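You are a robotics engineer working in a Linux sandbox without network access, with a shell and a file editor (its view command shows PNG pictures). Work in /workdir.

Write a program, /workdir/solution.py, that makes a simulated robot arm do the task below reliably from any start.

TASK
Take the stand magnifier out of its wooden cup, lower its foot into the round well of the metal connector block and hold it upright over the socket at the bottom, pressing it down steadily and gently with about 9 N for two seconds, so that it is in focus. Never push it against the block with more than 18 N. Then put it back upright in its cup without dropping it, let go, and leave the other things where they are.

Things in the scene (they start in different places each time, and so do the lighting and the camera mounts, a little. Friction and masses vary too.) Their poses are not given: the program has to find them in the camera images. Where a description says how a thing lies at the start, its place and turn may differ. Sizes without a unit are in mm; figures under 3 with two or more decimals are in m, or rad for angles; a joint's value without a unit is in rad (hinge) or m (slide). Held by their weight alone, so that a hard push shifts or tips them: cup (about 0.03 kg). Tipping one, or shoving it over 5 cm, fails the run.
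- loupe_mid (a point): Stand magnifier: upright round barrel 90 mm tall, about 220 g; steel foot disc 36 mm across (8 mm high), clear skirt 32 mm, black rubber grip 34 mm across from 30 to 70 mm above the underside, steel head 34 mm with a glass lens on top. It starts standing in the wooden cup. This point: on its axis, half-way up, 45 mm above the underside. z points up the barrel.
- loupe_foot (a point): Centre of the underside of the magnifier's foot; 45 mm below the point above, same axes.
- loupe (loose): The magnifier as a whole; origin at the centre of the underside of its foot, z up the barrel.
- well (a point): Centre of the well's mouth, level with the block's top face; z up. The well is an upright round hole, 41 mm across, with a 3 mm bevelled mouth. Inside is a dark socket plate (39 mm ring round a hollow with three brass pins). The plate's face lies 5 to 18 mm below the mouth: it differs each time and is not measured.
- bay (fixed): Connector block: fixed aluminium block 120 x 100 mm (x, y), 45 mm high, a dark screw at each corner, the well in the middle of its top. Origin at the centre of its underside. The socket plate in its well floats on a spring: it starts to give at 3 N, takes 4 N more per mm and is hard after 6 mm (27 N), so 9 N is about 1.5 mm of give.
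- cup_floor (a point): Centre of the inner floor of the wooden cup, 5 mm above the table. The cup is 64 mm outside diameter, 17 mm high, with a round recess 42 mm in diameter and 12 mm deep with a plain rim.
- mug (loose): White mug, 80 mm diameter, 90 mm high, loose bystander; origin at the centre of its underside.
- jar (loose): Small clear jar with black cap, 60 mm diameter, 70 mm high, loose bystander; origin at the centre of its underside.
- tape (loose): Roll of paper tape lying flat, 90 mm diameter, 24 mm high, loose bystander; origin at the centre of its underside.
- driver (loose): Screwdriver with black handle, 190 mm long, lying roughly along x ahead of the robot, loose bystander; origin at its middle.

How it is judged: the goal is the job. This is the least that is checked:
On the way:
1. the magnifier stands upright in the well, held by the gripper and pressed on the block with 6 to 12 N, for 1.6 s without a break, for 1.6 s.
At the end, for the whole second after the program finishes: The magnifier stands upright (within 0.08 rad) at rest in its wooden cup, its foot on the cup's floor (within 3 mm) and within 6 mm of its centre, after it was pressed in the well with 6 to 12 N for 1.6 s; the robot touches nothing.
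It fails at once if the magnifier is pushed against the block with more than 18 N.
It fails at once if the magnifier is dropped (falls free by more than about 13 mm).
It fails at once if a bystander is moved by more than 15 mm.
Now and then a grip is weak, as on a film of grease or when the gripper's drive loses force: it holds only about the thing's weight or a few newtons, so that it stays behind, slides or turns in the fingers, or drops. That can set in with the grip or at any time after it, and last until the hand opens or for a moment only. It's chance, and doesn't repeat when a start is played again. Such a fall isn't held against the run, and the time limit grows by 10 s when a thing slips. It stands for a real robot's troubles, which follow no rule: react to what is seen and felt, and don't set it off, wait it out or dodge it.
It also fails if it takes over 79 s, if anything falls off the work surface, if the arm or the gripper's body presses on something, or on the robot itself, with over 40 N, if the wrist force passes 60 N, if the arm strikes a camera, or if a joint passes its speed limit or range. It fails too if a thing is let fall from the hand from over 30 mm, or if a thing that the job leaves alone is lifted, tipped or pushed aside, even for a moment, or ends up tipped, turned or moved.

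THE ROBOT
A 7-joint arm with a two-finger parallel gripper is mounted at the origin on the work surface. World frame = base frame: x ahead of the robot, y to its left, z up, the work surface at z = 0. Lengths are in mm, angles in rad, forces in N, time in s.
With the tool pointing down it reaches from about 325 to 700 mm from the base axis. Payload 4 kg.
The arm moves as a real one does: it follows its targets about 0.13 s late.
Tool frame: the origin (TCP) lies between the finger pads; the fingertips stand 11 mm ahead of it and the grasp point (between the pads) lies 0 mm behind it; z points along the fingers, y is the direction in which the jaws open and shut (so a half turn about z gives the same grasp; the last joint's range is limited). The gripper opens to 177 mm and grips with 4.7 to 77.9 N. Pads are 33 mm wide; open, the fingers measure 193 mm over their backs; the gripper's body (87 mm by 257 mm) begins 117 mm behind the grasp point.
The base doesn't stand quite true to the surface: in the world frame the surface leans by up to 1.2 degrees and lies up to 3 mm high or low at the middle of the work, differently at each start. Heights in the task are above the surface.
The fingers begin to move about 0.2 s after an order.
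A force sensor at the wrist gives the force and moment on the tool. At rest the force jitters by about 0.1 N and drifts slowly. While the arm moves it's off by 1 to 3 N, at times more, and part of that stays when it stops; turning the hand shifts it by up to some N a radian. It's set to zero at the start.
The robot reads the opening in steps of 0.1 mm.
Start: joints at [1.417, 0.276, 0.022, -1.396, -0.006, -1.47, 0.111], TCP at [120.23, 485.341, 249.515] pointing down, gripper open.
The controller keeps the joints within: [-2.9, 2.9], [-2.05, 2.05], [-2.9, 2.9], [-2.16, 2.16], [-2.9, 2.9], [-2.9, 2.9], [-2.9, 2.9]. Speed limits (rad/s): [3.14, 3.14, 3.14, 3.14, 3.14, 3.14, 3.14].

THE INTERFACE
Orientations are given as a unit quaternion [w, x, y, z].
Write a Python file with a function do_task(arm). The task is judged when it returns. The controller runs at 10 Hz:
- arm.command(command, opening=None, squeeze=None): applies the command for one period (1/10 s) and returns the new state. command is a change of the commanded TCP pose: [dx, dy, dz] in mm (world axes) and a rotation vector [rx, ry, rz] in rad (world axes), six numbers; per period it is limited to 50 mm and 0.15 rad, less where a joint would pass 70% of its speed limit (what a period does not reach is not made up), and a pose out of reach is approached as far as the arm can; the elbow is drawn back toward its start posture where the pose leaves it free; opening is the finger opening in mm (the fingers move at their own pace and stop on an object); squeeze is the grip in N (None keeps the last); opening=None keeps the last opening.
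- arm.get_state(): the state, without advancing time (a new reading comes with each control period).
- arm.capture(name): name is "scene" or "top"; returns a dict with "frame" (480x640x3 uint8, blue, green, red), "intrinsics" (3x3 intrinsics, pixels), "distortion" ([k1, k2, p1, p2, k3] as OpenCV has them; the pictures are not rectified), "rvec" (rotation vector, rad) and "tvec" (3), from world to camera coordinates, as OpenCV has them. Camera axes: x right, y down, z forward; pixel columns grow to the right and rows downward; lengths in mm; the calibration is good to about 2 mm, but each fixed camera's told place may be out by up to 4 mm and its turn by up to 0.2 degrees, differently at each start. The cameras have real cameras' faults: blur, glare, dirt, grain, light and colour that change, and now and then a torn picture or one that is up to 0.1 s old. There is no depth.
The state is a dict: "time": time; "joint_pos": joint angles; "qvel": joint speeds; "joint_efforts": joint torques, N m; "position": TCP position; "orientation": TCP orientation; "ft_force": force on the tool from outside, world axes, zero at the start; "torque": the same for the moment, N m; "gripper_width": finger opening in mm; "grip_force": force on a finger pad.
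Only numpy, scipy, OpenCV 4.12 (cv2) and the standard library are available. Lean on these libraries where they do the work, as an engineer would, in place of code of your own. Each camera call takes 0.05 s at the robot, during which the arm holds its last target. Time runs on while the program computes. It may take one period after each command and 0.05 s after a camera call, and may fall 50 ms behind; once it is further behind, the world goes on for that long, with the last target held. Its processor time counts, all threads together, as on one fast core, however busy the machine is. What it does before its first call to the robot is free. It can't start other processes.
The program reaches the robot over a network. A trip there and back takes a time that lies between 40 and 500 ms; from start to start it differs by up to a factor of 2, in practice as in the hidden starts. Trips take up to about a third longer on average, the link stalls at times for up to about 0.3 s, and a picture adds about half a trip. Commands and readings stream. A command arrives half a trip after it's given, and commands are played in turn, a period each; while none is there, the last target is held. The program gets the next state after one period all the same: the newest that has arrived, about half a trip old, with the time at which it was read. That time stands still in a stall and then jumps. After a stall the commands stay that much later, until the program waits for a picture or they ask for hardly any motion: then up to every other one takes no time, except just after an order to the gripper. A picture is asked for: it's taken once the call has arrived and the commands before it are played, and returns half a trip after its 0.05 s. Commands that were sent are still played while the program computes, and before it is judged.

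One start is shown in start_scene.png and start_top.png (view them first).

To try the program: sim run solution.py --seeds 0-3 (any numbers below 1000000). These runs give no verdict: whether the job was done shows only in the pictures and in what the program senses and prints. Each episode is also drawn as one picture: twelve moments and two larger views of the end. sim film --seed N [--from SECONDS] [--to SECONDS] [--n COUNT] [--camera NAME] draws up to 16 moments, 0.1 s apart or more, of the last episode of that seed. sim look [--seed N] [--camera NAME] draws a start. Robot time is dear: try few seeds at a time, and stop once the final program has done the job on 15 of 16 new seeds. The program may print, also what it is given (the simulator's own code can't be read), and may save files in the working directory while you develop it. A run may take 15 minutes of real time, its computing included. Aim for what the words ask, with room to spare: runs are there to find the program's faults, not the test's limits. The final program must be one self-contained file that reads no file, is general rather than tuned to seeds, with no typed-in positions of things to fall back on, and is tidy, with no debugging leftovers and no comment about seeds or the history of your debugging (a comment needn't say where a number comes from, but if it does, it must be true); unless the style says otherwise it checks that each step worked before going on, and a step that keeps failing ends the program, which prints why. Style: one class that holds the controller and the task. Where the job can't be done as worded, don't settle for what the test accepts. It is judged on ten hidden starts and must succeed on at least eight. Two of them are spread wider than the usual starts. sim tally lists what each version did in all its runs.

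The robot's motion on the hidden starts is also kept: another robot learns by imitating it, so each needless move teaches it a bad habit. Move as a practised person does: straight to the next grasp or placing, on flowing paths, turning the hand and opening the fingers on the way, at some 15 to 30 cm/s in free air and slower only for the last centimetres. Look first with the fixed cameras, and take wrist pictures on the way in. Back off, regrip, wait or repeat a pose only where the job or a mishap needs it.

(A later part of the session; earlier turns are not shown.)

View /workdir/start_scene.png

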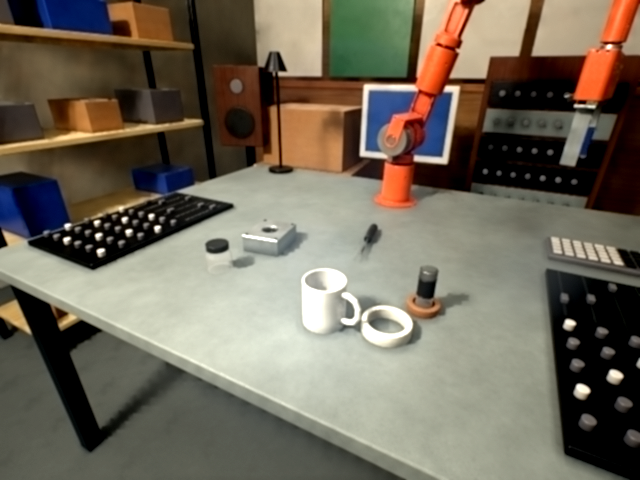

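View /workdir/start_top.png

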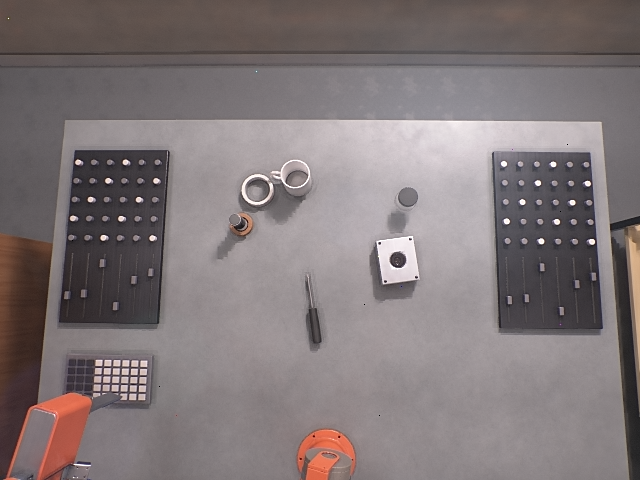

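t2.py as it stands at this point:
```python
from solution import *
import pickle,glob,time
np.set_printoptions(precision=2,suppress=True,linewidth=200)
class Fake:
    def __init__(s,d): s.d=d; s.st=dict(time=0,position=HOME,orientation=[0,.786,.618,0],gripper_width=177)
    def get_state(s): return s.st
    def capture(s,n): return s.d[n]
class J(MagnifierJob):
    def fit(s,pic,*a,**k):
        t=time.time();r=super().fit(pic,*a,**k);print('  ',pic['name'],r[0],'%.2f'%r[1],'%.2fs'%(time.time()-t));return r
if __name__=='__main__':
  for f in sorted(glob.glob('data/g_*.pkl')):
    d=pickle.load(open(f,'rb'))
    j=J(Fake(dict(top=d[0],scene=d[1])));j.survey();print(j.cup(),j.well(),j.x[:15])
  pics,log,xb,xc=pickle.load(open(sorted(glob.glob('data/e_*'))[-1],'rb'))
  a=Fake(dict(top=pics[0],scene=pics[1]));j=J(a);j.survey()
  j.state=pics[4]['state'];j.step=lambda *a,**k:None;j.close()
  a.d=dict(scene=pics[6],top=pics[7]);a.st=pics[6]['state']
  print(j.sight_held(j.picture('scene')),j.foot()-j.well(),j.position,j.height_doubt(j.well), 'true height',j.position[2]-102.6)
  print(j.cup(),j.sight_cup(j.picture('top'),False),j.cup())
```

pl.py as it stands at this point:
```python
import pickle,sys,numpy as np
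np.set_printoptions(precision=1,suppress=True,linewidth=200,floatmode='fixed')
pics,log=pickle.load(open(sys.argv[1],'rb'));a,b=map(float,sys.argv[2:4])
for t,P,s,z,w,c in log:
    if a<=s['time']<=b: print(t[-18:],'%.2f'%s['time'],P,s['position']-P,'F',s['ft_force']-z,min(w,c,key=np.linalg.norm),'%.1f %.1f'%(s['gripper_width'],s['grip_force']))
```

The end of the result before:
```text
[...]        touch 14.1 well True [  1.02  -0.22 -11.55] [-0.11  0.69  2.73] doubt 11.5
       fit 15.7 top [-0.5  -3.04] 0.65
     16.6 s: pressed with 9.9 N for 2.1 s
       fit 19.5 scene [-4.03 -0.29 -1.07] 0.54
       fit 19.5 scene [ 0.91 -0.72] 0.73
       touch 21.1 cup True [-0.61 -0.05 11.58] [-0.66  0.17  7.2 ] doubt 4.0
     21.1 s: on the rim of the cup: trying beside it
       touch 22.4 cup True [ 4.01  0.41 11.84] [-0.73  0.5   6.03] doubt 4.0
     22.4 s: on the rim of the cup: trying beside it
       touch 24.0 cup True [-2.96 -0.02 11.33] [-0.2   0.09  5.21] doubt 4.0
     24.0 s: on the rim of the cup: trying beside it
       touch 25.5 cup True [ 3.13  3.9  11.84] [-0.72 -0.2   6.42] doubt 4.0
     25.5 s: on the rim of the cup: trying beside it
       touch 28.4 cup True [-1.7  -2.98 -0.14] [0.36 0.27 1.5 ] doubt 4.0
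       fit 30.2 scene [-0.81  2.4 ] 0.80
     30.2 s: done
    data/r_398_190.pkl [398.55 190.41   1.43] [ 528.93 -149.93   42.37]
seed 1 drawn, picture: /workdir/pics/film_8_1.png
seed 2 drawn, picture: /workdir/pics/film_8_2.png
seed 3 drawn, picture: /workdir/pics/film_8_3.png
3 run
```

```bash
cd /workdir; cat > ov.py <<'E'
from t2 import *
import sys
rows=[]
class V(MagnifierJob):
    def fit(s,pic,model,*a,**k):
        r=super().fit(pic,model,*a,**k)
        pts=s.project(pic,np.vstack(model(r[0])));c=np.round((pts.min(0)+pts.max(0))/2);Z=5;W,H=64,84
        im=cv2.resize(cv2.getRectSubPix(pic['frame'],(W+1,H+1),tuple(c)),None,fx=Z,fy=Z,interpolation=cv2.INTER_CUBIC);im2=im.copy()
        for p in model(r[0]):
            q=(s.project(pic,p)-c+[W/2+.5,H/2+.5])*Z-.5
            cv2.polylines(im2,[cv2.convexHull(np.int32(q*16))],True,(0,255,0),1,cv2.LINE_AA,4)
        cv2.putText(im2,'%.2f'%r[1],(5,20),0,.7,(0,0,255),2)
        out.append(im2); out.append(im); print(r); return r
for f in sys.argv[1:]:
    pics,log=pickle.load(open(f,'rb'));out=[]
    a=Fake(dict(top=pics[0],scene=pics[1]));j=V(a);j.survey();out=out[6:8]
    for p in pics[2:]:
        if p['held'] and p['name']=='scene' and len(out)<6:
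            j.x,j.cov,j.held,j.state=p['x'].copy(),p['cov'].copy(),True,p['state'];j.sight_held(p)
    while len(out)<6: out.append(out[0]*0)
    rows.append(np.hstack(out))
cv2.imwrite('t.png',np.vstack(rows))
E
python3 ov.py data/r_597_284.pkl data/r_627_-127.pkl data/r_398_190.pkl >/dev/null; python3 pl.py data/r_597_284.pkl 3.5 16; python3 pl.py data/r_398_190.pkl 10 17
```

View /workdir/t.png

```text
pick.move 3.58 [596.7 283.1  54.3] [ 0.3 -0.0 19.8] F [-2.0 -0.2 -1.0] [0.0 0.0 0.0] 60.0 0.0
pick.move 3.68 [596.7 283.1  52.5] [-0.8  1.3 10.5] F [-2.3 -0.0 -1.6] [0.0 0.0 0.0] 60.0 0.0
pick.close 3.77 [596.7 283.1  52.5] [-0.8  1.2  4.5] F [-1.8  0.4 -0.7] [0.0 0.0 0.0] 60.0 0.0
pick.close 3.88 [596.7 283.1  52.5] [-0.3  0.6  1.4] F [-1.9 -0.2 -0.1] [0.0 0.0 0.0] 60.0 0.0
pick.close 3.98 [596.7 283.1  52.5] [-0.2  0.2  0.1] F [-2.2  0.2  0.1] [0.0 0.0 0.0] 59.3 0.0
pick.close 4.08 [596.7 283.1  52.5] [-0.3 -0.1 -0.9] F [-2.0  0.1 -0.1] [0.0 0.0 0.0] 44.6 0.0
pick.close 4.18 [596.7 283.1  52.5] [-0.1 -0.6 -1.4] F [-3.2 -0.5  5.6] [0.0 0.0 0.0] 33.4 22.0
pick.close 4.28 [596.7 283.1  52.5] [-0.1 -0.6 -1.4] F [-2.8 -0.6  5.0] [0.0 0.0 0.0] 33.4 22.0
carry.move 4.38 [596.7 283.1  55.9] [-0.1 -0.6 -4.8] F [-2.7 -0.5  5.1] [ 0.2 -0.6  0.0] 33.4 22.0
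carry.move 4.48 [596.7 283.1  66.0] [ -0.1  -0.6 -14.9] F [-2.2 -0.8 -0.3] [ 0.2 -0.5  0.1] 33.4 22.0
carry.move 4.58 [596.7 283.1  83.0] [ -0.8   0.1 -30.0] F [-1.5 -0.2 -3.2] [-0.5  0.2  1.9] 33.4 22.0
carry.move 4.68 [596.7 283.0 105.9] [ -2.8  -0.8 -43.1] F [-1.4 -1.0 -4.7] [-2.8 -0.9 11.7] 33.4 22.0
carry.move 4.78 [596.5 282.6 127.0] [ -1.8  -0.3 -46.4] F [-1.6 -0.9 -4.0] [-1.9 -0.8 29.6] 33.4 22.0
carry.move 4.88 [595.3 279.9 144.2] [ -0.2   2.6 -42.2] F [-1.8 -0.6 -2.7] [-1.3 -0.6 50.9] 33.4 22.0
carry.move 4.98 [592.0 272.2 155.2] [  3.1   9.7 -32.6] F [-2.9 -1.1 -1.0] [-1.3 -1.1 71.6] 33.4 22.0
carry.move 5.07 [585.4 256.9 160.1] [  9.1  23.1 -23.0] F [-2.6  0.0 -2.0] [-1.8 -3.0 86.0] 33.4 22.0
carry.move 5.18 [575.9 234.6 161.0] [17.1 37.9 -8.6] F [-1.0  1.0 -0.7] [ -3.1 -10.3 101.4] 33.4 22.0
carry.move 5.28 [565.0 209.3 161.1] [21.5 50.2 -2.1] F [-1.5  0.1 -2.8] [ -9.5 -23.5 107.9] 33.4 22.0
carry.move 5.38 [554.2 183.9 161.1] [23.0 52.7  0.5] F [-2.3 -0.4 -4.2] [-19.0 -46.3 110.5] 33.4 22.0
carry.move 5.48 [543.3 158.6 161.1] [23.7 53.4  1.3] F [-1.9  0.6 -2.5] [-29.1 -71.0 111.3] 33.4 22.0
carry.move 5.58 [532.5 133.3 161.1] [23.4 53.1  1.7] F [-0.9  0.6 -3.3] [-40.3 -96.6 111.7] 33.4 22.0
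carry.move 5.67 [521.6 107.9 161.1] [24.3 56.9  1.8] F [-1.9 -1.1 -3.4] [ -50.4 -118.3  111.8] 33.4 22.0
carry.move 5.78 [510.8  82.6 161.1] [22.7 52.7  1.9] F [-1.5  0.6 -3.8] [ -62.8 -147.8  111.9] 33.4 22.0
carry.move 5.88 [499.9  57.3 161.1] [23.6 54.8  2.0] F [-2.0  0.1 -2.7] [ -72.7 -171.0  112.0] 33.4 22.0
carry.move 5.98 [489.1  31.9 161.1] [22.8 52.6  2.1] F [-4.2 -1.4 -3.3] [ -84.4 -198.5  112.1] 33.4 22.0
carry.move 6.08 [478.2   6.6 161.1] [23.7 54.7  2.1] F [-1.3 -1.4 -1.1] [ -94.4 -221.8  112.1] 33.4 22.0
carry.move 6.18 [467.4 -18.7 161.1] [22.8 52.6  2.2] F [-1.8  0.3 -2.4] [ 98.5 229.0  69.2] 33.4 22.0
carry.move 6.28 [456.5 -44.1 161.1] [22.9 52.6  2.2] F [-1.6 -0.0 -2.8] [ 87.7 203.6  69.2] 33.4 22.0
carry.move 6.38 [445.6 -69.4 161.1] [23.8 54.7  2.2] F [-3.3  1.0 -3.1] [ 77.7 180.4  69.2] 33.4 22.0
carry.move 6.48 [434.8 -94.7 161.1] [22.9 52.6  2.2] F [-1.9 -0.5 -3.8] [ 66.0 153.0  69.2] 33.4 22.0
carry.move 6.58 [ 424.0 -119.8  161.1] [22.8 52.3  2.3] F [-2.9 -0.0 -1.7] [ 55.2 127.6  69.3] 33.4 22.0
carry.move 6.67 [ 414.5 -142.1  161.0] [23.3 53.6  2.3] F [-2.7 -1.1 -1.8] [ 46.1 106.6  69.3] 33.4 22.0
carry.move 6.78 [ 406.4 -161.0  160.7] [19.0 43.4  2.6] F [-3.6  0.7 -3.6] [33.7 77.6 69.3] 33.4 22.0
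carry.move 6.88 [ 399.9 -176.3  158.7] [15.3 34.9  4.5] F [-1.8 -1.4 -3.3] [23.5 53.7 69.2] 33.4 22.0
carry.move 6.97 [ 395.3 -187.0  153.1] [12.4 28.4  9.6] F [-3.2  0.3 -2.3] [15.9 36.5 68.6] 33.4 22.0
carry.move 7.08 [ 393.0 -192.2  145.8] [ 7.5 16.8 15.5] F [-2.4 -0.4 -1.9] [ 8.9 19.7 67.2] 33.4 22.0
carry.move 7.18 [ 392.1 -194.4  140.8] [ 4.0  8.2 16.1] F [-3.3 -0.5 -3.0] [ 4.6  8.8 62.8] 33.4 22.0
carry.move 7.28 [ 391.8 -195.1  139.1] [ 1.4  3.0 10.4] F [-2.1 -1.5 -3.3] [ 1.6  3.1 55.4] 33.4 22.0
carry.settle 7.38 [ 391.8 -195.1  139.1] [-0.3  0.1  5.0] F [-2.7 -0.8 -2.9] [-0.2  0.1 50.0] 33.4 22.0
carry.settle 7.48 [ 391.8 -195.1  139.1] [-0.4 -0.3  1.7] F [-2.2 -0.1 -2.8] [-0.2 -0.2 46.7] 33.4 22.0
carry.settle 7.58 [ 391.8 -195.1  139.1] [0.0 0.2 0.7] F [-2.2 -0.2 -2.5] [ 0.1  0.4 45.7] 33.4 22.0
carry.settle 7.68 [ 391.8 -195.1  139.1] [ 0.2  0.8 -0.1] F [-1.7 -0.5 -2.5] [ 0.3  1.0 44.9] 33.4 22.0
carry.settle 7.78 [ 391.8 -195.1  139.1] [ 0.1  0.6 -0.6] F [-1.9 -0.6 -2.3] [ 0.1  0.7 44.4] 33.4 22.0
lower.move 8.12 [ 391.6 -194.9  136.3] [-0.0 -0.1  2.0] F [-0.4  0.2  0.6] [ 0.9 -1.9 42.3] 33.4 22.0
lower.move 8.22 [ 391.2 -194.0  128.2] [ 0.6 -1.0  9.6] F [-0.2  0.7 -0.1] [ 1.2 -2.0 41.8] 33.4 22.0
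lower.move 8.32 [ 390.8 -193.3  117.0] [ 1.1 -1.4 17.7] F [-0.8 -0.1  0.3] [ 1.4 -1.7 38.7] 33.4 22.0
lower.move 8.42 [ 390.8 -193.2  108.6] [ 1.0 -1.1 19.0] F [-0.0  0.3  1.4] [ 1.4 -1.3 31.6] 33.4 22.0
lower.move 8.50 [ 390.7 -193.1  103.3] [ 0.3 -0.8 16.1] F [-0.2  0.4 -0.5] [ 0.5 -0.9 23.3] 33.4 22.0
lower.move 8.61 [ 390.7 -193.1  100.9] [-0.2 -0.7  9.6] F [-0.5  1.3 -0.8] [-0.0 -0.9 14.4] 33.4 22.0
lower.lower 8.72 [ 390.6 -192.9  100.9] [-0.1 -0.7  3.7] F [-0.6  0.4 -0.7] [-0.0 -0.6  8.5] 33.4 22.0
lower.lower 8.82 [ 390.6 -192.9  100.9] [-0.0 -0.5  1.0] F [-0.4 -0.2  0.2] [-0.0 -0.3  5.9] 33.4 22.0
lower.lower 8.92 [ 390.6 -192.9  100.4] [ 0.1 -0.0  0.7] F [-0.8  0.4  0.1] [0.1 0.2 5.1] 33.4 22.0
lower.lower 9.02 [ 390.6 -192.9   99.8] [0.2 0.4 0.8] F [ 0.0 -0.1 -0.2] [0.2 0.7 4.6] 33.4 22.0
lower.lower 9.12 [ 390.6 -192.9   99.2] [0.2 0.6 0.8] F [ 0.1 -0.1  0.3] [0.2 0.9 4.0] 33.4 22.0
lower.lower 9.22 [ 390.6 -192.9   98.6] [0.1 0.4 0.9] F [0.3 0.1 0.5] [0.1 0.6 3.5] 33.4 22.0
lower.lower 9.32 [ 390.6 -192.9   98.0] [0.0 0.2 0.9] F [-0.1  0.5 -0.1] [0.0 0.5 2.9] 33.4 22.0
lower.lower 9.41 [ 390.6 -192.9   97.4] [-0.0  0.2  1.0] F [-0.1  0.4  0.1] [-0.0  0.4  2.4] 33.4 22.0
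lower.lower 9.52 [ 390.6 -192.9   96.9] [-0.0  0.1  0.9] F [0.0 0.0 0.2] [0.0 0.3 1.8] 33.4 22.0
lower.lower 9.62 [ 390.6 -192.9   96.3] [-0.0  0.1  1.0] F [-0.0  0.2  0.3] [0.0 0.3 1.3] 33.4 22.0
lower.lower 9.72 [ 390.6 -192.9   95.8] [-0.0  0.0  1.0] F [ 0.3 -0.0  0.2] [0.0 0.3 0.8] 33.4 22.0
lower.lower 9.82 [ 390.6 -192.9   95.3] [0.0 0.0 1.0] F [-0.1 -0.0  0.3] [0.0 0.2 0.3] 33.4 22.0
lower.lower 9.92 [ 390.6 -192.9   94.8] [0.0 0.0 1.0] F [-0.5 -0.2 -0.3] [ 0.0  0.2 -0.1] 33.4 22.0
lower.lower 10.02 [ 390.6 -192.9   94.4] [ 0.0 -0.0  1.1] F [-0.3  0.3  1.3] [ 0.1  0.2 -0.6] 33.4 22.0
lower.lower 10.12 [ 390.6 -192.9   94.0] [ 0.1 -0.1  1.4] F [-0.8  0.6  6.0] [ 0.2  0.2 -0.6] 33.4 22.0
ress_in_well.press 10.22 [ 390.6 -192.9   94.3] [ 0.2 -0.1  0.9] F [-1.2  1.0 11.2] [ 0.2  0.1 -0.7] 33.4 22.0
ress_in_well.press 10.32 [ 390.6 -192.9   94.8] [ 0.3 -0.1  0.4] F [-2.0  1.2 14.0] [ 0.3  0.1 -0.8] 33.4 22.0
ress_in_well.press 10.42 [ 390.6 -192.9   95.1] [ 0.3 -0.1  0.1] F [-2.9  2.0 15.7] [ 0.3  0.1 -0.8] 33.4 22.0
ress_in_well.press 10.52 [ 390.6 -192.9   95.2] [ 0.5 -0.2  0.0] F [-2.2  1.4 14.4] [ 0.5 -0.0 -0.8] 33.4 22.0
ress_in_well.press 10.61 [ 390.6 -192.9   95.3] [ 0.7 -0.3 -0.1] F [-1.7  1.4 12.5] [ 0.7 -0.1 -0.8] 33.4 22.0
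ress_in_well.press 10.72 [ 390.6 -192.9   95.4] [ 0.7 -0.3 -0.2] F [-2.1  1.3 12.1] [ 0.7 -0.1 -0.8] 33.4 22.0
ress_in_well.press 10.81 [ 390.6 -192.9   95.6] [ 0.7 -0.3 -0.3] F [-2.1  1.2 11.6] [ 0.7 -0.1 -0.8] 33.4 22.0
ress_in_well.press 10.91 [ 390.6 -192.9   95.6] [ 0.7 -0.3 -0.4] F [-1.3  1.1 10.4] [ 0.8 -0.1 -0.7] 33.4 22.0
ress_in_well.press 11.02 [ 390.6 -192.9   95.6] [ 0.8 -0.3 -0.3] F [-1.6  1.1 10.0] [ 0.8 -0.1 -0.7] 33.4 22.0
ress_in_well.press 11.12 [ 390.6 -192.9   95.6] [ 0.8 -0.3 -0.3] F [-1.6  1.0  9.8] [ 0.8 -0.1 -0.7] 33.4 22.0
ress_in_well.press 11.22 [ 390.6 -192.9   95.6] [ 0.8 -0.3 -0.4] F [-1.5  1.1 10.1] [ 0.8 -0.1 -0.7] 33.4 22.0
press_in_well.move 11.32 [ 390.6 -192.9   98.1] [ 0.8 -0.3 -2.8] F [-1.5  1.0  9.8] [ 0.8 -0.1 -0.7] 33.4 22.0
press_in_well.move 11.42 [ 390.6 -192.9   99.6] [ 0.8 -0.3 -4.3] F [-0.3  0.3  4.0] [ 0.9 -0.1 -0.6] 33.4 22.0
lower.move 11.52 [ 393.4 -193.0   99.6] [-2.8  0.2 -3.7] F [ 0.6 -0.6 -0.3] [-0.1  0.3 -0.1] 33.4 22.0
lower.move 11.62 [ 395.1 -193.0   99.6] [-6.1  0.8 -2.9] F [-1.1  0.1 -0.9] [-1.8  0.9  0.7] 33.4 22.0
lower.lower 11.72 [ 394.8 -193.0   99.0] [-3.1  0.5 -0.5] F [ 0.4 -1.0 -0.2] [1.1 0.6 2.5] 33.4 22.0
lower.lower 11.82 [ 394.9 -193.2   98.4] [-0.7  0.4  1.5] F [ 0.2  0.1 -0.1] [3.7 0.2 3.9] 33.4 22.0
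lower.lower 11.92 [ 394.9 -193.2   98.4] [-0.4  0.3  1.4] F [-0.3  0.1 -0.1] [4.0 0.1 3.8] 33.4 22.0
lower.lower 12.02 [ 394.9 -193.2   98.3] [-0.5  0.2  0.9] F [ 0.5 -0.3 -0.2] [3.8 0.1 3.2] 33.4 22.0
lower.lower 12.12 [ 394.9 -193.2   97.7] [-0.6  0.2  1.1] F [ 0.0  0.0 -0.1] [3.7 0.1 2.8] 33.4 22.0
lower.lower 12.22 [ 394.9 -193.2   97.3] [-0.6  0.2  1.2] F [0.2 0.1 0.1] [3.7 0.1 2.5] 33.4 22.0
lower.lower 12.31 [ 394.9 -193.2   97.0] [0.0 0.0 1.2] F [0.0 0.2 0.1] [ 4.4 -0.1  2.2] 33.4 22.0
lower.lower 12.42 [ 394.9 -193.2   96.8] [ 0.6 -0.2  1.2] F [-0.3 -0.3  0.4] [ 5.0 -0.4  2.0] 33.4 22.0
lower.lower 12.52 [ 394.9 -193.2   96.5] [ 1.1 -0.4  1.4] F [-0.5  0.4  0.7] [ 5.5 -0.6  1.8] 33.4 22.0
lower.lower 12.62 [ 394.9 -193.2   96.4] [ 1.5 -0.5  1.4] F [0.3 0.2 0.4] [ 5.9 -0.7  1.7] 33.4 22.0
lower.lower 12.72 [ 394.9 -193.2   96.2] [ 0.9 -0.3  0.9] F [-0.6 -0.0  0.2] [ 5.4 -0.5  1.2] 33.4 22.0
lower.lower 12.81 [ 394.9 -193.2   95.7] [ 0.6 -0.2  1.1] F [-0.2  0.4 -0.4] [ 5.0 -0.4  0.8] 33.4 22.0
lower.lower 12.92 [ 394.9 -193.2   95.3] [ 0.4 -0.1  1.1] F [0.2 0.1 0.0] [ 4.7 -0.3  0.3] 33.4 22.0
lower.lower 13.02 [ 394.9 -193.2   94.9] [ 0.2 -0.1  1.0] F [ 0.1 -0.5 -0.2] [ 4.5 -0.2 -0.2] 33.4 22.0
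lower.lower 13.11 [ 394.9 -193.2   94.3] [ 0.1 -0.0  1.1] F [ 0.1  0.4 -0.1] [ 4.4 -0.2 -0.6] 33.4 22.0
lower.lower 13.21 [ 394.9 -193.2   93.9] [ 0.1 -0.1  1.4] F [-0.7  0.3  4.4] [ 4.5 -0.2 -0.7] 33.4 22.0
ress_in_well.press 13.32 [ 394.9 -193.2   94.1] [ 0.2 -0.1  1.1] F [-1.4  1.2  9.0] [ 4.5 -0.3 -0.8] 33.4 22.0
ress_in_well.press 13.42 [ 394.9 -193.2   94.3] [ 0.2 -0.2  0.9] F [-1.8  1.2 11.0] [ 4.5 -0.4 -0.8] 33.4 22.0
ress_in_well.press 13.52 [ 394.9 -193.2   94.5] [ 0.2 -0.2  0.6] F [-2.1  1.7 11.8] [ 4.5 -0.4 -0.9] 33.4 22.0
ress_in_well.press 13.61 [ 394.9 -193.2   94.5] [ 0.3 -0.2  0.7] F [-1.5  1.2 11.5] [ 4.6 -0.4 -0.9] 33.4 22.0
ress_in_well.press 13.72 [ 394.9 -193.2   94.6] [ 0.3 -0.2  0.6] F [-2.5  1.3 12.0] [ 4.6 -0.4 -0.9] 33.4 22.0
ress_in_well.press 13.80 [ 394.9 -193.2   94.7] [ 0.3 -0.3  0.4] F [-2.3  1.7 12.5] [ 4.6 -0.4 -0.9] 33.4 22.0
ress_in_well.press 13.92 [ 394.9 -193.2   95.0] [ 0.4 -0.3  0.2] F [-2.0  1.7 12.1] [ 4.7 -0.5 -0.9] 33.4 22.0
ress_in_well.press 14.02 [ 394.9 -193.2   95.0] [ 0.4 -0.3  0.1] F [-2.3  1.7 12.3] [ 4.7 -0.5 -0.9] 33.4 22.0
ress_in_well.press 14.12 [ 394.9 -193.2   95.1] [ 0.4 -0.3 -0.0] F [-2.5  1.7 13.0] [ 4.7 -0.5 -0.9] 33.4 22.0
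ress_in_well.press 14.21 [ 394.9 -193.2   95.3] [ 0.5 -0.4 -0.2] F [-1.8  1.5 12.5] [ 4.9 -0.6 -0.9] 33.4 22.0
ress_in_well.press 14.31 [ 394.9 -193.2   95.5] [ 0.5 -0.4 -0.4] F [-1.9  1.8 13.1] [ 4.9 -0.6 -0.9] 33.4 22.0
ress_in_well.press 14.42 [ 394.9 -193.2   95.7] [ 0.5 -0.4 -0.6] F [-2.6  1.8 13.2] [ 4.9 -0.6 -0.9] 33.4 22.0
ress_in_well.press 14.52 [ 394.9 -193.2   95.8] [ 0.6 -0.4 -0.7] F [-2.5  1.9 13.4] [ 4.9 -0.6 -0.9] 33.4 22.0
ress_in_well.press 14.62 [ 394.9 -193.2   96.0] [ 0.5 -0.4 -0.9] F [-2.2  1.8 13.2] [ 4.9 -0.6 -0.9] 33.4 22.0
ress_in_well.press 14.71 [ 394.9 -193.2   96.2] [ 0.5 -0.4 -1.1] F [-1.8  1.6 13.2] [ 4.8 -0.6 -0.9] 33.4 22.0
ress_in_well.press 14.82 [ 394.9 -193.2   96.3] [ 0.5 -0.4 -1.2] F [-1.7  1.3 13.1] [ 4.8 -0.6 -0.9] 33.4 22.0
ress_in_well.press 14.92 [ 394.9 -193.2   96.5] [ 0.5 -0.4 -1.4] F [-1.4  1.6 12.3] [ 4.8 -0.6 -0.9] 33.4 22.0
ress_in_well.press 15.01 [ 394.9 -193.2   96.6] [ 0.5 -0.4 -1.4] F [-1.1  1.0 11.4] [ 4.8 -0.6 -0.9] 33.4 22.0
ress_in_well.press 15.12 [ 394.9 -193.2   96.6] [ 0.5 -0.4 -1.5] F [-1.2  1.1 10.6] [ 4.8 -0.5 -0.8] 33.4 22.0
ress_in_well.press 15.22 [ 394.9 -193.2   96.6] [ 0.5 -0.4 -1.5] F [-1.0  1.1 10.1] [ 4.8 -0.5 -0.8] 33.4 22.0
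ress_in_well.press 15.31 [ 394.9 -193.2   96.7] [ 0.5 -0.4 -1.5] F [-0.7  1.0  9.8] [ 4.8 -0.5 -0.8] 33.4 22.0
ress_in_well.press 15.42 [ 394.9 -193.2   96.7] [ 0.5 -0.4 -1.5] F [-0.7  0.8  9.7] [ 4.8 -0.5 -0.8] 33.4 22.0
ress_in_well.press 15.52 [ 394.9 -193.2   96.7] [ 0.5 -0.4 -1.5] F [-0.6  0.9  9.4] [ 4.8 -0.5 -0.8] 33.4 22.0
press_in_well.move 15.62 [ 394.9 -193.2   99.1] [ 0.5 -0.4 -4.0] F [-0.7  0.8  9.3] [ 4.8 -0.5 -0.8] 33.4 22.0
press_in_well.move 15.72 [ 394.9 -193.2  100.7] [ 0.5 -0.3 -5.5] F [-0.2  0.7  7.9] [ 4.8 -0.5 -0.8] 33.4 22.0
lower.move 15.82 [ 392.2 -193.2  100.7] [ 3.2 -0.3 -5.3] F [ 0.4  0.0 -0.6] [ 4.8 -0.4 -0.6] 33.4 22.0
lower.move 15.91 [ 387.7 -193.1  100.7] [ 5.9  0.4 -4.3] F [ 0.2  0.4 -0.9] [2.7 0.4 0.4] 33.4 22.0
lower.move 16.00 [ 386.1 -193.1  100.7] [ 5.9  0.7 -2.4] F [ 0.2 -1.0 -0.5] [1.1 0.8 2.2] 33.4 22.0
lower.lower 10.09 [ 531.7 -150.5   85.2] [ 0.0 -0.0  1.7] F [0.0 0.2 0.2] [ 0.1 -0.0 -6.1] 33.3 22.0
lower.lower 10.18 [ 531.7 -150.5   84.3] [ 0.1 -0.0  2.1] F [0.1 0.0 0.2] [ 0.2 -0.0 -6.6] 33.3 22.0
lower.lower 10.28 [ 531.7 -150.5   83.8] [ 0.2 -0.0  2.0] F [-0.1 -0.6  0.3] [ 0.3 -0.0 -7.2] 33.3 22.0
lower.lower 10.38 [ 531.7 -150.5   83.3] [ 0.2 -0.0  2.1] F [-0.3 -0.1 -0.2] [ 0.3 -0.1 -7.7] 33.3 22.0
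lower.lower 10.48 [ 531.7 -150.5   82.7] [ 0.3 -0.0  2.1] F [-0.6 -0.1 -0.2] [ 0.4 -0.1 -8.2] 33.3 22.0
lower.lower 10.59 [ 531.7 -150.5   82.3] [ 0.3 -0.0  2.1] F [-0.3  0.2 -0.1] [ 0.5 -0.1 -8.6] 33.3 22.0
lower.lower 10.69 [ 531.7 -150.5   81.8] [ 0.4 -0.1  2.2] F [ 0.1 -0.1 -0.1] [ 0.5 -0.1 -9.0] 33.3 22.0
lower.lower 10.78 [ 531.7 -150.5   81.4] [ 0.4 -0.1  2.1] F [-0.1  0.1 -0.2] [ 0.5 -0.1 -9.6] 33.3 22.0
lower.lower 10.89 [ 531.7 -150.5   80.9] [ 0.5 -0.0  2.1] F [0.1 0.3 3.0] [  0.7  -0.1 -10.1] 33.3 22.0
ress_in_well.press 10.99 [ 531.7 -150.5   80.6] [ 0.5 -0.1  1.9] F [0.1 0.5 4.7] [  0.7  -0.1 -10.6] 33.3 22.0
ress_in_well.press 11.08 [ 531.7 -150.5   80.5] [ 0.5 -0.1  1.5] F [0.3 0.7 4.9] [  0.6  -0.1 -11.1] 33.3 22.0
ress_in_well.press 11.18 [ 531.7 -150.5   80.3] [ 0.4 -0.2  1.1] F [0.5 0.7 5.2] [  0.5  -0.2 -11.7] 33.3 22.0
ress_in_well.press 11.29 [ 531.7 -150.5   79.9] [ 0.3 -0.2  0.9] F [-0.2  0.3  5.1] [  0.4  -0.2 -12.2] 33.3 22.0
ress_in_well.press 11.39 [ 531.7 -150.5   79.6] [ 0.3 -0.3  1.0] F [ 0.0 -0.2  5.1] [  0.4  -0.3 -12.5] 33.3 22.0
ress_in_well.press 11.49 [ 531.7 -150.5   79.4] [ 0.2 -0.3  0.8] F [-0.1 -0.2  5.0] [  0.3  -0.3 -12.8] 33.3 22.0
ress_in_well.press 11.59 [ 531.7 -150.5   79.2] [ 0.2 -0.3  0.7] F [ 0.0 -0.2  4.9] [  0.2  -0.3 -13.2] 33.3 22.0
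ress_in_well.press 11.69 [ 531.7 -150.5   78.9] [ 0.1 -0.3  0.7] F [ 0.2 -0.1  4.9] [  0.2  -0.3 -13.5] 33.3 22.0
ress_in_well.press 11.78 [ 531.7 -150.5   78.6] [ 0.1 -0.3  0.8] F [-0.2 -0.6  4.9] [  0.1  -0.3 -13.7] 33.3 22.0
ress_in_well.press 11.88 [ 531.7 -150.5   78.3] [ 0.1 -0.3  0.8] F [ 0.5 -0.4  5.2] [  0.1  -0.3 -14.0] 33.3 22.0
ress_in_well.press 11.99 [ 531.7 -150.5   78.1] [ 0.1 -0.3  0.6] F [ 0.6 -0.5  4.9] [  0.1  -0.3 -14.3] 33.3 22.0
ress_in_well.press 12.09 [ 531.7 -150.5   77.8] [ 0.1 -0.3  0.7] F [ 0.6 -0.7  5.0] [  0.1  -0.3 -14.6] 33.3 22.0
ress_in_well.press 12.19 [ 531.7 -150.5   77.5] [ 0.0 -0.3  0.7] F [ 0.6 -0.7  5.2] [  0.0  -0.3 -14.8] 33.3 22.0
ip_in_well.release 12.29 [ 531.7 -150.5   77.9] [-0.0 -0.3  0.0] F [ 0.7 -0.5  5.1] [ -0.0  -0.3 -15.1] 33.3 22.0
ip_in_well.release 12.38 [ 531.7 -150.5   77.9] [-0.1 -0.3 -0.2] F [ 0.6 -0.7  5.2] [ -0.0  -0.3 -15.1] 33.3 22.0
ip_in_well.release 12.49 [ 531.7 -150.5   77.9] [-0.1 -0.3 -0.3] F [ 0.6 -0.7  5.1] [ -0.0  -0.3 -15.1] 33.3 22.0
ip_in_well.release 12.59 [ 531.7 -150.5   77.9] [-0.5  0.3 -0.8] F [-0.0  0.4  1.6] [ -0.0  -0.3 -15.1] 42.8 0.0
pick.move 12.69 [ 531.8 -150.6   80.5] [-0.4  1.3 -3.4] F [0.2 0.7 2.6] [ -0.0  -0.3 -11.5] 57.1 0.0
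pick.move 12.78 [ 532.0 -150.7   82.1] [-0.5  1.1 -5.0] F [-0.3 -0.2  2.3] [ -0.0  -0.3 -11.5] 59.6 0.0
pick.close 12.88 [ 532.0 -150.7   82.1] [-1.4  0.9 -5.0] F [0.2 0.2 2.0] [ -0.0  -0.3 -11.5] 59.9 0.0
pick.close 12.99 [ 532.0 -150.7   82.1] [-2.2  0.7 -4.3] F [0.3 0.2 1.9] [ -0.0  -0.3 -11.5] 60.0 0.0
pick.close 13.09 [ 532.0 -150.7   82.1] [-1.4  0.4 -2.8] F [-0.0  0.2  2.4] [ -0.0  -0.3 -11.5] 60.0 0.0
pick.close 13.19 [ 532.0 -150.7   82.1] [-0.9  0.2 -1.7] F [ 0.1 -0.2  2.1] [ -0.0  -0.3 -11.5] 50.5 0.0
pick.close 13.29 [ 532.0 -150.7   82.1] [-0.5  0.1 -1.0] F [-0.3 -0.0  0.8] [ -0.0  -0.3 -11.5] 33.4 22.2
pick.close 13.38 [ 532.0 -150.7   82.1] [-0.5  0.2 -1.0] F [ 0.2 -0.1 -0.4] [ -0.0  -0.3 -11.5] 33.3 22.0
lower.lower 13.48 [ 532.0 -150.7   81.1] [-0.4  0.3  0.3] F [ 0.4  0.1 -0.1] [ -0.0   0.2 -11.3] 33.3 22.0
lower.lower 13.59 [ 532.0 -150.7   80.0] [-0.3  0.1  1.6] F [ 0.2  0.0 -0.7] [  0.1   0.0 -11.1] 33.3 22.0
lower.lower 13.69 [ 532.0 -150.7   79.0] [-0.3  0.1  2.6] F [ 0.1  0.1 -0.1] [  0.1  -0.0 -11.1] 33.3 22.0
lower.lower 13.78 [ 532.0 -150.7   79.0] [-0.1  0.1  2.6] F [-0.4 -0.3  0.4] [  0.3  -0.1 -11.1] 33.3 22.0
lower.lower 13.89 [ 532.0 -150.7   78.9] [ 0.5 -0.0  2.6] F [ 0.1  0.1 -0.2] [  1.0  -0.2 -11.1] 33.3 22.0
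lower.lower 13.99 [ 532.0 -150.7   78.9] [ 0.5 -0.1  2.3] F [-0.1  0.1  0.9] [  1.0  -0.2 -11.5] 33.3 22.0
lower.lower 14.08 [ 532.0 -150.7   78.6] [ 0.5 -0.1  2.5] F [-0.1  0.7  2.7] [  1.0  -0.2 -11.5] 33.3 22.0
ress_in_well.press 14.19 [ 532.0 -150.7   78.2] [ 0.5 -0.0  2.7] F [-0.1  0.7  3.8] [  1.1  -0.2 -11.8] 33.3 22.0
ress_in_well.press 14.29 [ 532.0 -150.7   78.0] [ 0.6 -0.1  2.5] F [-0.0  0.8  4.5] [  1.1  -0.2 -12.1] 33.3 22.0
ress_in_well.press 14.39 [ 532.0 -150.7   78.0] [ 0.6 -0.1  2.1] F [-0.5  0.6  6.5] [  1.1  -0.2 -12.5] 33.3 22.0
ress_in_well.press 14.49 [ 532.0 -150.7   78.0] [ 0.6 -0.1  1.6] F [-0.3  1.2  8.1] [  1.1  -0.2 -13.0] 33.3 22.0
ress_in_well.press 14.58 [ 532.0 -150.7   78.0] [ 0.6 -0.1  1.5] F [-0.8  1.1  8.8] [  1.1  -0.2 -13.1] 33.3 22.0
ress_in_well.press 14.69 [ 532.0 -150.7   78.0] [ 0.6 -0.1  1.5] F [-1.0  1.2  8.7] [  1.1  -0.2 -13.2] 33.3 22.0
ress_in_well.press 14.78 [ 532.0 -150.7   78.0] [ 0.6 -0.1  1.5] F [-1.0  1.0  8.8] [  1.1  -0.2 -13.2] 33.3 22.0
ress_in_well.press 14.89 [ 532.0 -150.7   78.0] [ 0.6 -0.1  1.4] F [-1.1  1.5  8.9] [  1.1  -0.2 -13.2] 33.3 22.0
ress_in_well.press 14.93 [ 532.0 -150.7   78.0] [ 0.6 -0.1  1.4] F [-1.0  1.1  9.1] [  1.1  -0.2 -13.2] 33.3 22.0
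ress_in_well.press 14.93 [ 532.0 -150.7   78.0] [ 0.6 -0.1  1.4] F [-1.0  1.1  9.1] [  1.1  -0.2 -13.2] 33.3 22.0
ress_in_well.press 15.18 [ 532.0 -150.7   78.0] [ 0.6 -0.1  1.4] F [-1.0  1.2  9.2] [  1.1  -0.3 -13.3] 33.3 22.0
ress_in_well.press 15.29 [ 532.0 -150.7   78.0] [ 0.6 -0.1  1.4] F [-0.9  1.1  9.5] [  1.1  -0.3 -13.3] 33.3 22.0
ress_in_well.press 15.38 [ 532.0 -150.7   78.0] [ 0.6 -0.1  1.3] F [-0.9  1.1  9.5] [  1.1  -0.2 -13.3] 33.3 22.0
ress_in_well.press 15.49 [ 532.0 -150.7   78.0] [ 0.6 -0.1  1.3] F [-1.1  1.0  9.2] [  1.1  -0.2 -13.3] 33.3 22.0
ress_in_well.press 15.78 [ 532.0 -150.7   78.0] [ 0.6 -0.1  1.2] F [-0.9  1.3  9.5] [  0.6  -0.7 -13.3] 33.3 22.0
ress_in_well.press 15.88 [ 532.0 -150.7   78.1] [ 0.6 -0.1  1.2] F [-0.8  1.0  9.4] [  0.6  -0.7 -13.4] 33.3 22.0
ress_in_well.press 15.97 [ 532.0 -150.7   78.1] [ 0.6 -0.1  1.2] F [-1.1  1.1  9.5] [  0.6  -0.7 -13.4] 33.3 22.0
ress_in_well.press 16.07 [ 532.0 -150.7   78.1] [ 0.6 -0.1  1.2] F [-1.1  1.3  9.6] [  0.6  -0.7 -13.4] 33.3 22.0
ress_in_well.press 16.18 [ 532.0 -150.7   78.1] [ 0.6 -0.1  1.1] F [-0.7  1.0  9.6] [  0.6  -0.7 -13.4] 33.3 22.0
ress_in_well.press 16.27 [ 532.0 -150.7   78.1] [ 0.6 -0.1  1.1] F [-1.0  1.1  9.8] [  0.6  -0.7 -13.4] 33.3 22.0
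ress_in_well.press 16.37 [ 532.0 -150.7   78.1] [ 0.6 -0.1  1.1] F [-1.0  1.2  9.8] [  0.6  -0.7 -13.4] 33.3 22.0
ress_in_well.press 16.47 [ 532.0 -150.7   78.2] [ 0.6 -0.1  1.1] F [-1.1  1.3 10.0] [  0.6  -0.7 -13.4] 33.3 22.0
ress_in_well.press 16.57 [ 532.0 -150.7   78.2] [ 0.6 -0.1  1.0] F [-1.1  1.1  9.9] [  0.6  -0.7 -13.4] 33.3 22.0
carry.move 16.68 [ 532.0 -150.7   81.7] [ 0.6 -0.1 -2.5] F [-1.3  1.1  9.8] [  0.6  -0.7 -13.4] 33.3 22.0
carry.move 16.77 [ 532.0 -150.7   92.0] [  0.6  -0.1 -12.8] F [-0.7  1.0  9.7] [  0.6  -0.7 -13.4] 33.3 22.0
carry.move 16.88 [ 532.0 -150.7  109.3] [  0.2  -0.1 -27.8] F [ 1.9  0.4 -0.9] [  0.2  -0.6 -11.2] 33.3 22.0
carry.move 16.98 [ 531.8 -150.4  130.7] [ -3.1   0.3 -39.1] F [-0.2  0.6 -0.7] [-3.8  0.2 -1.0] 33.3 22.0
```

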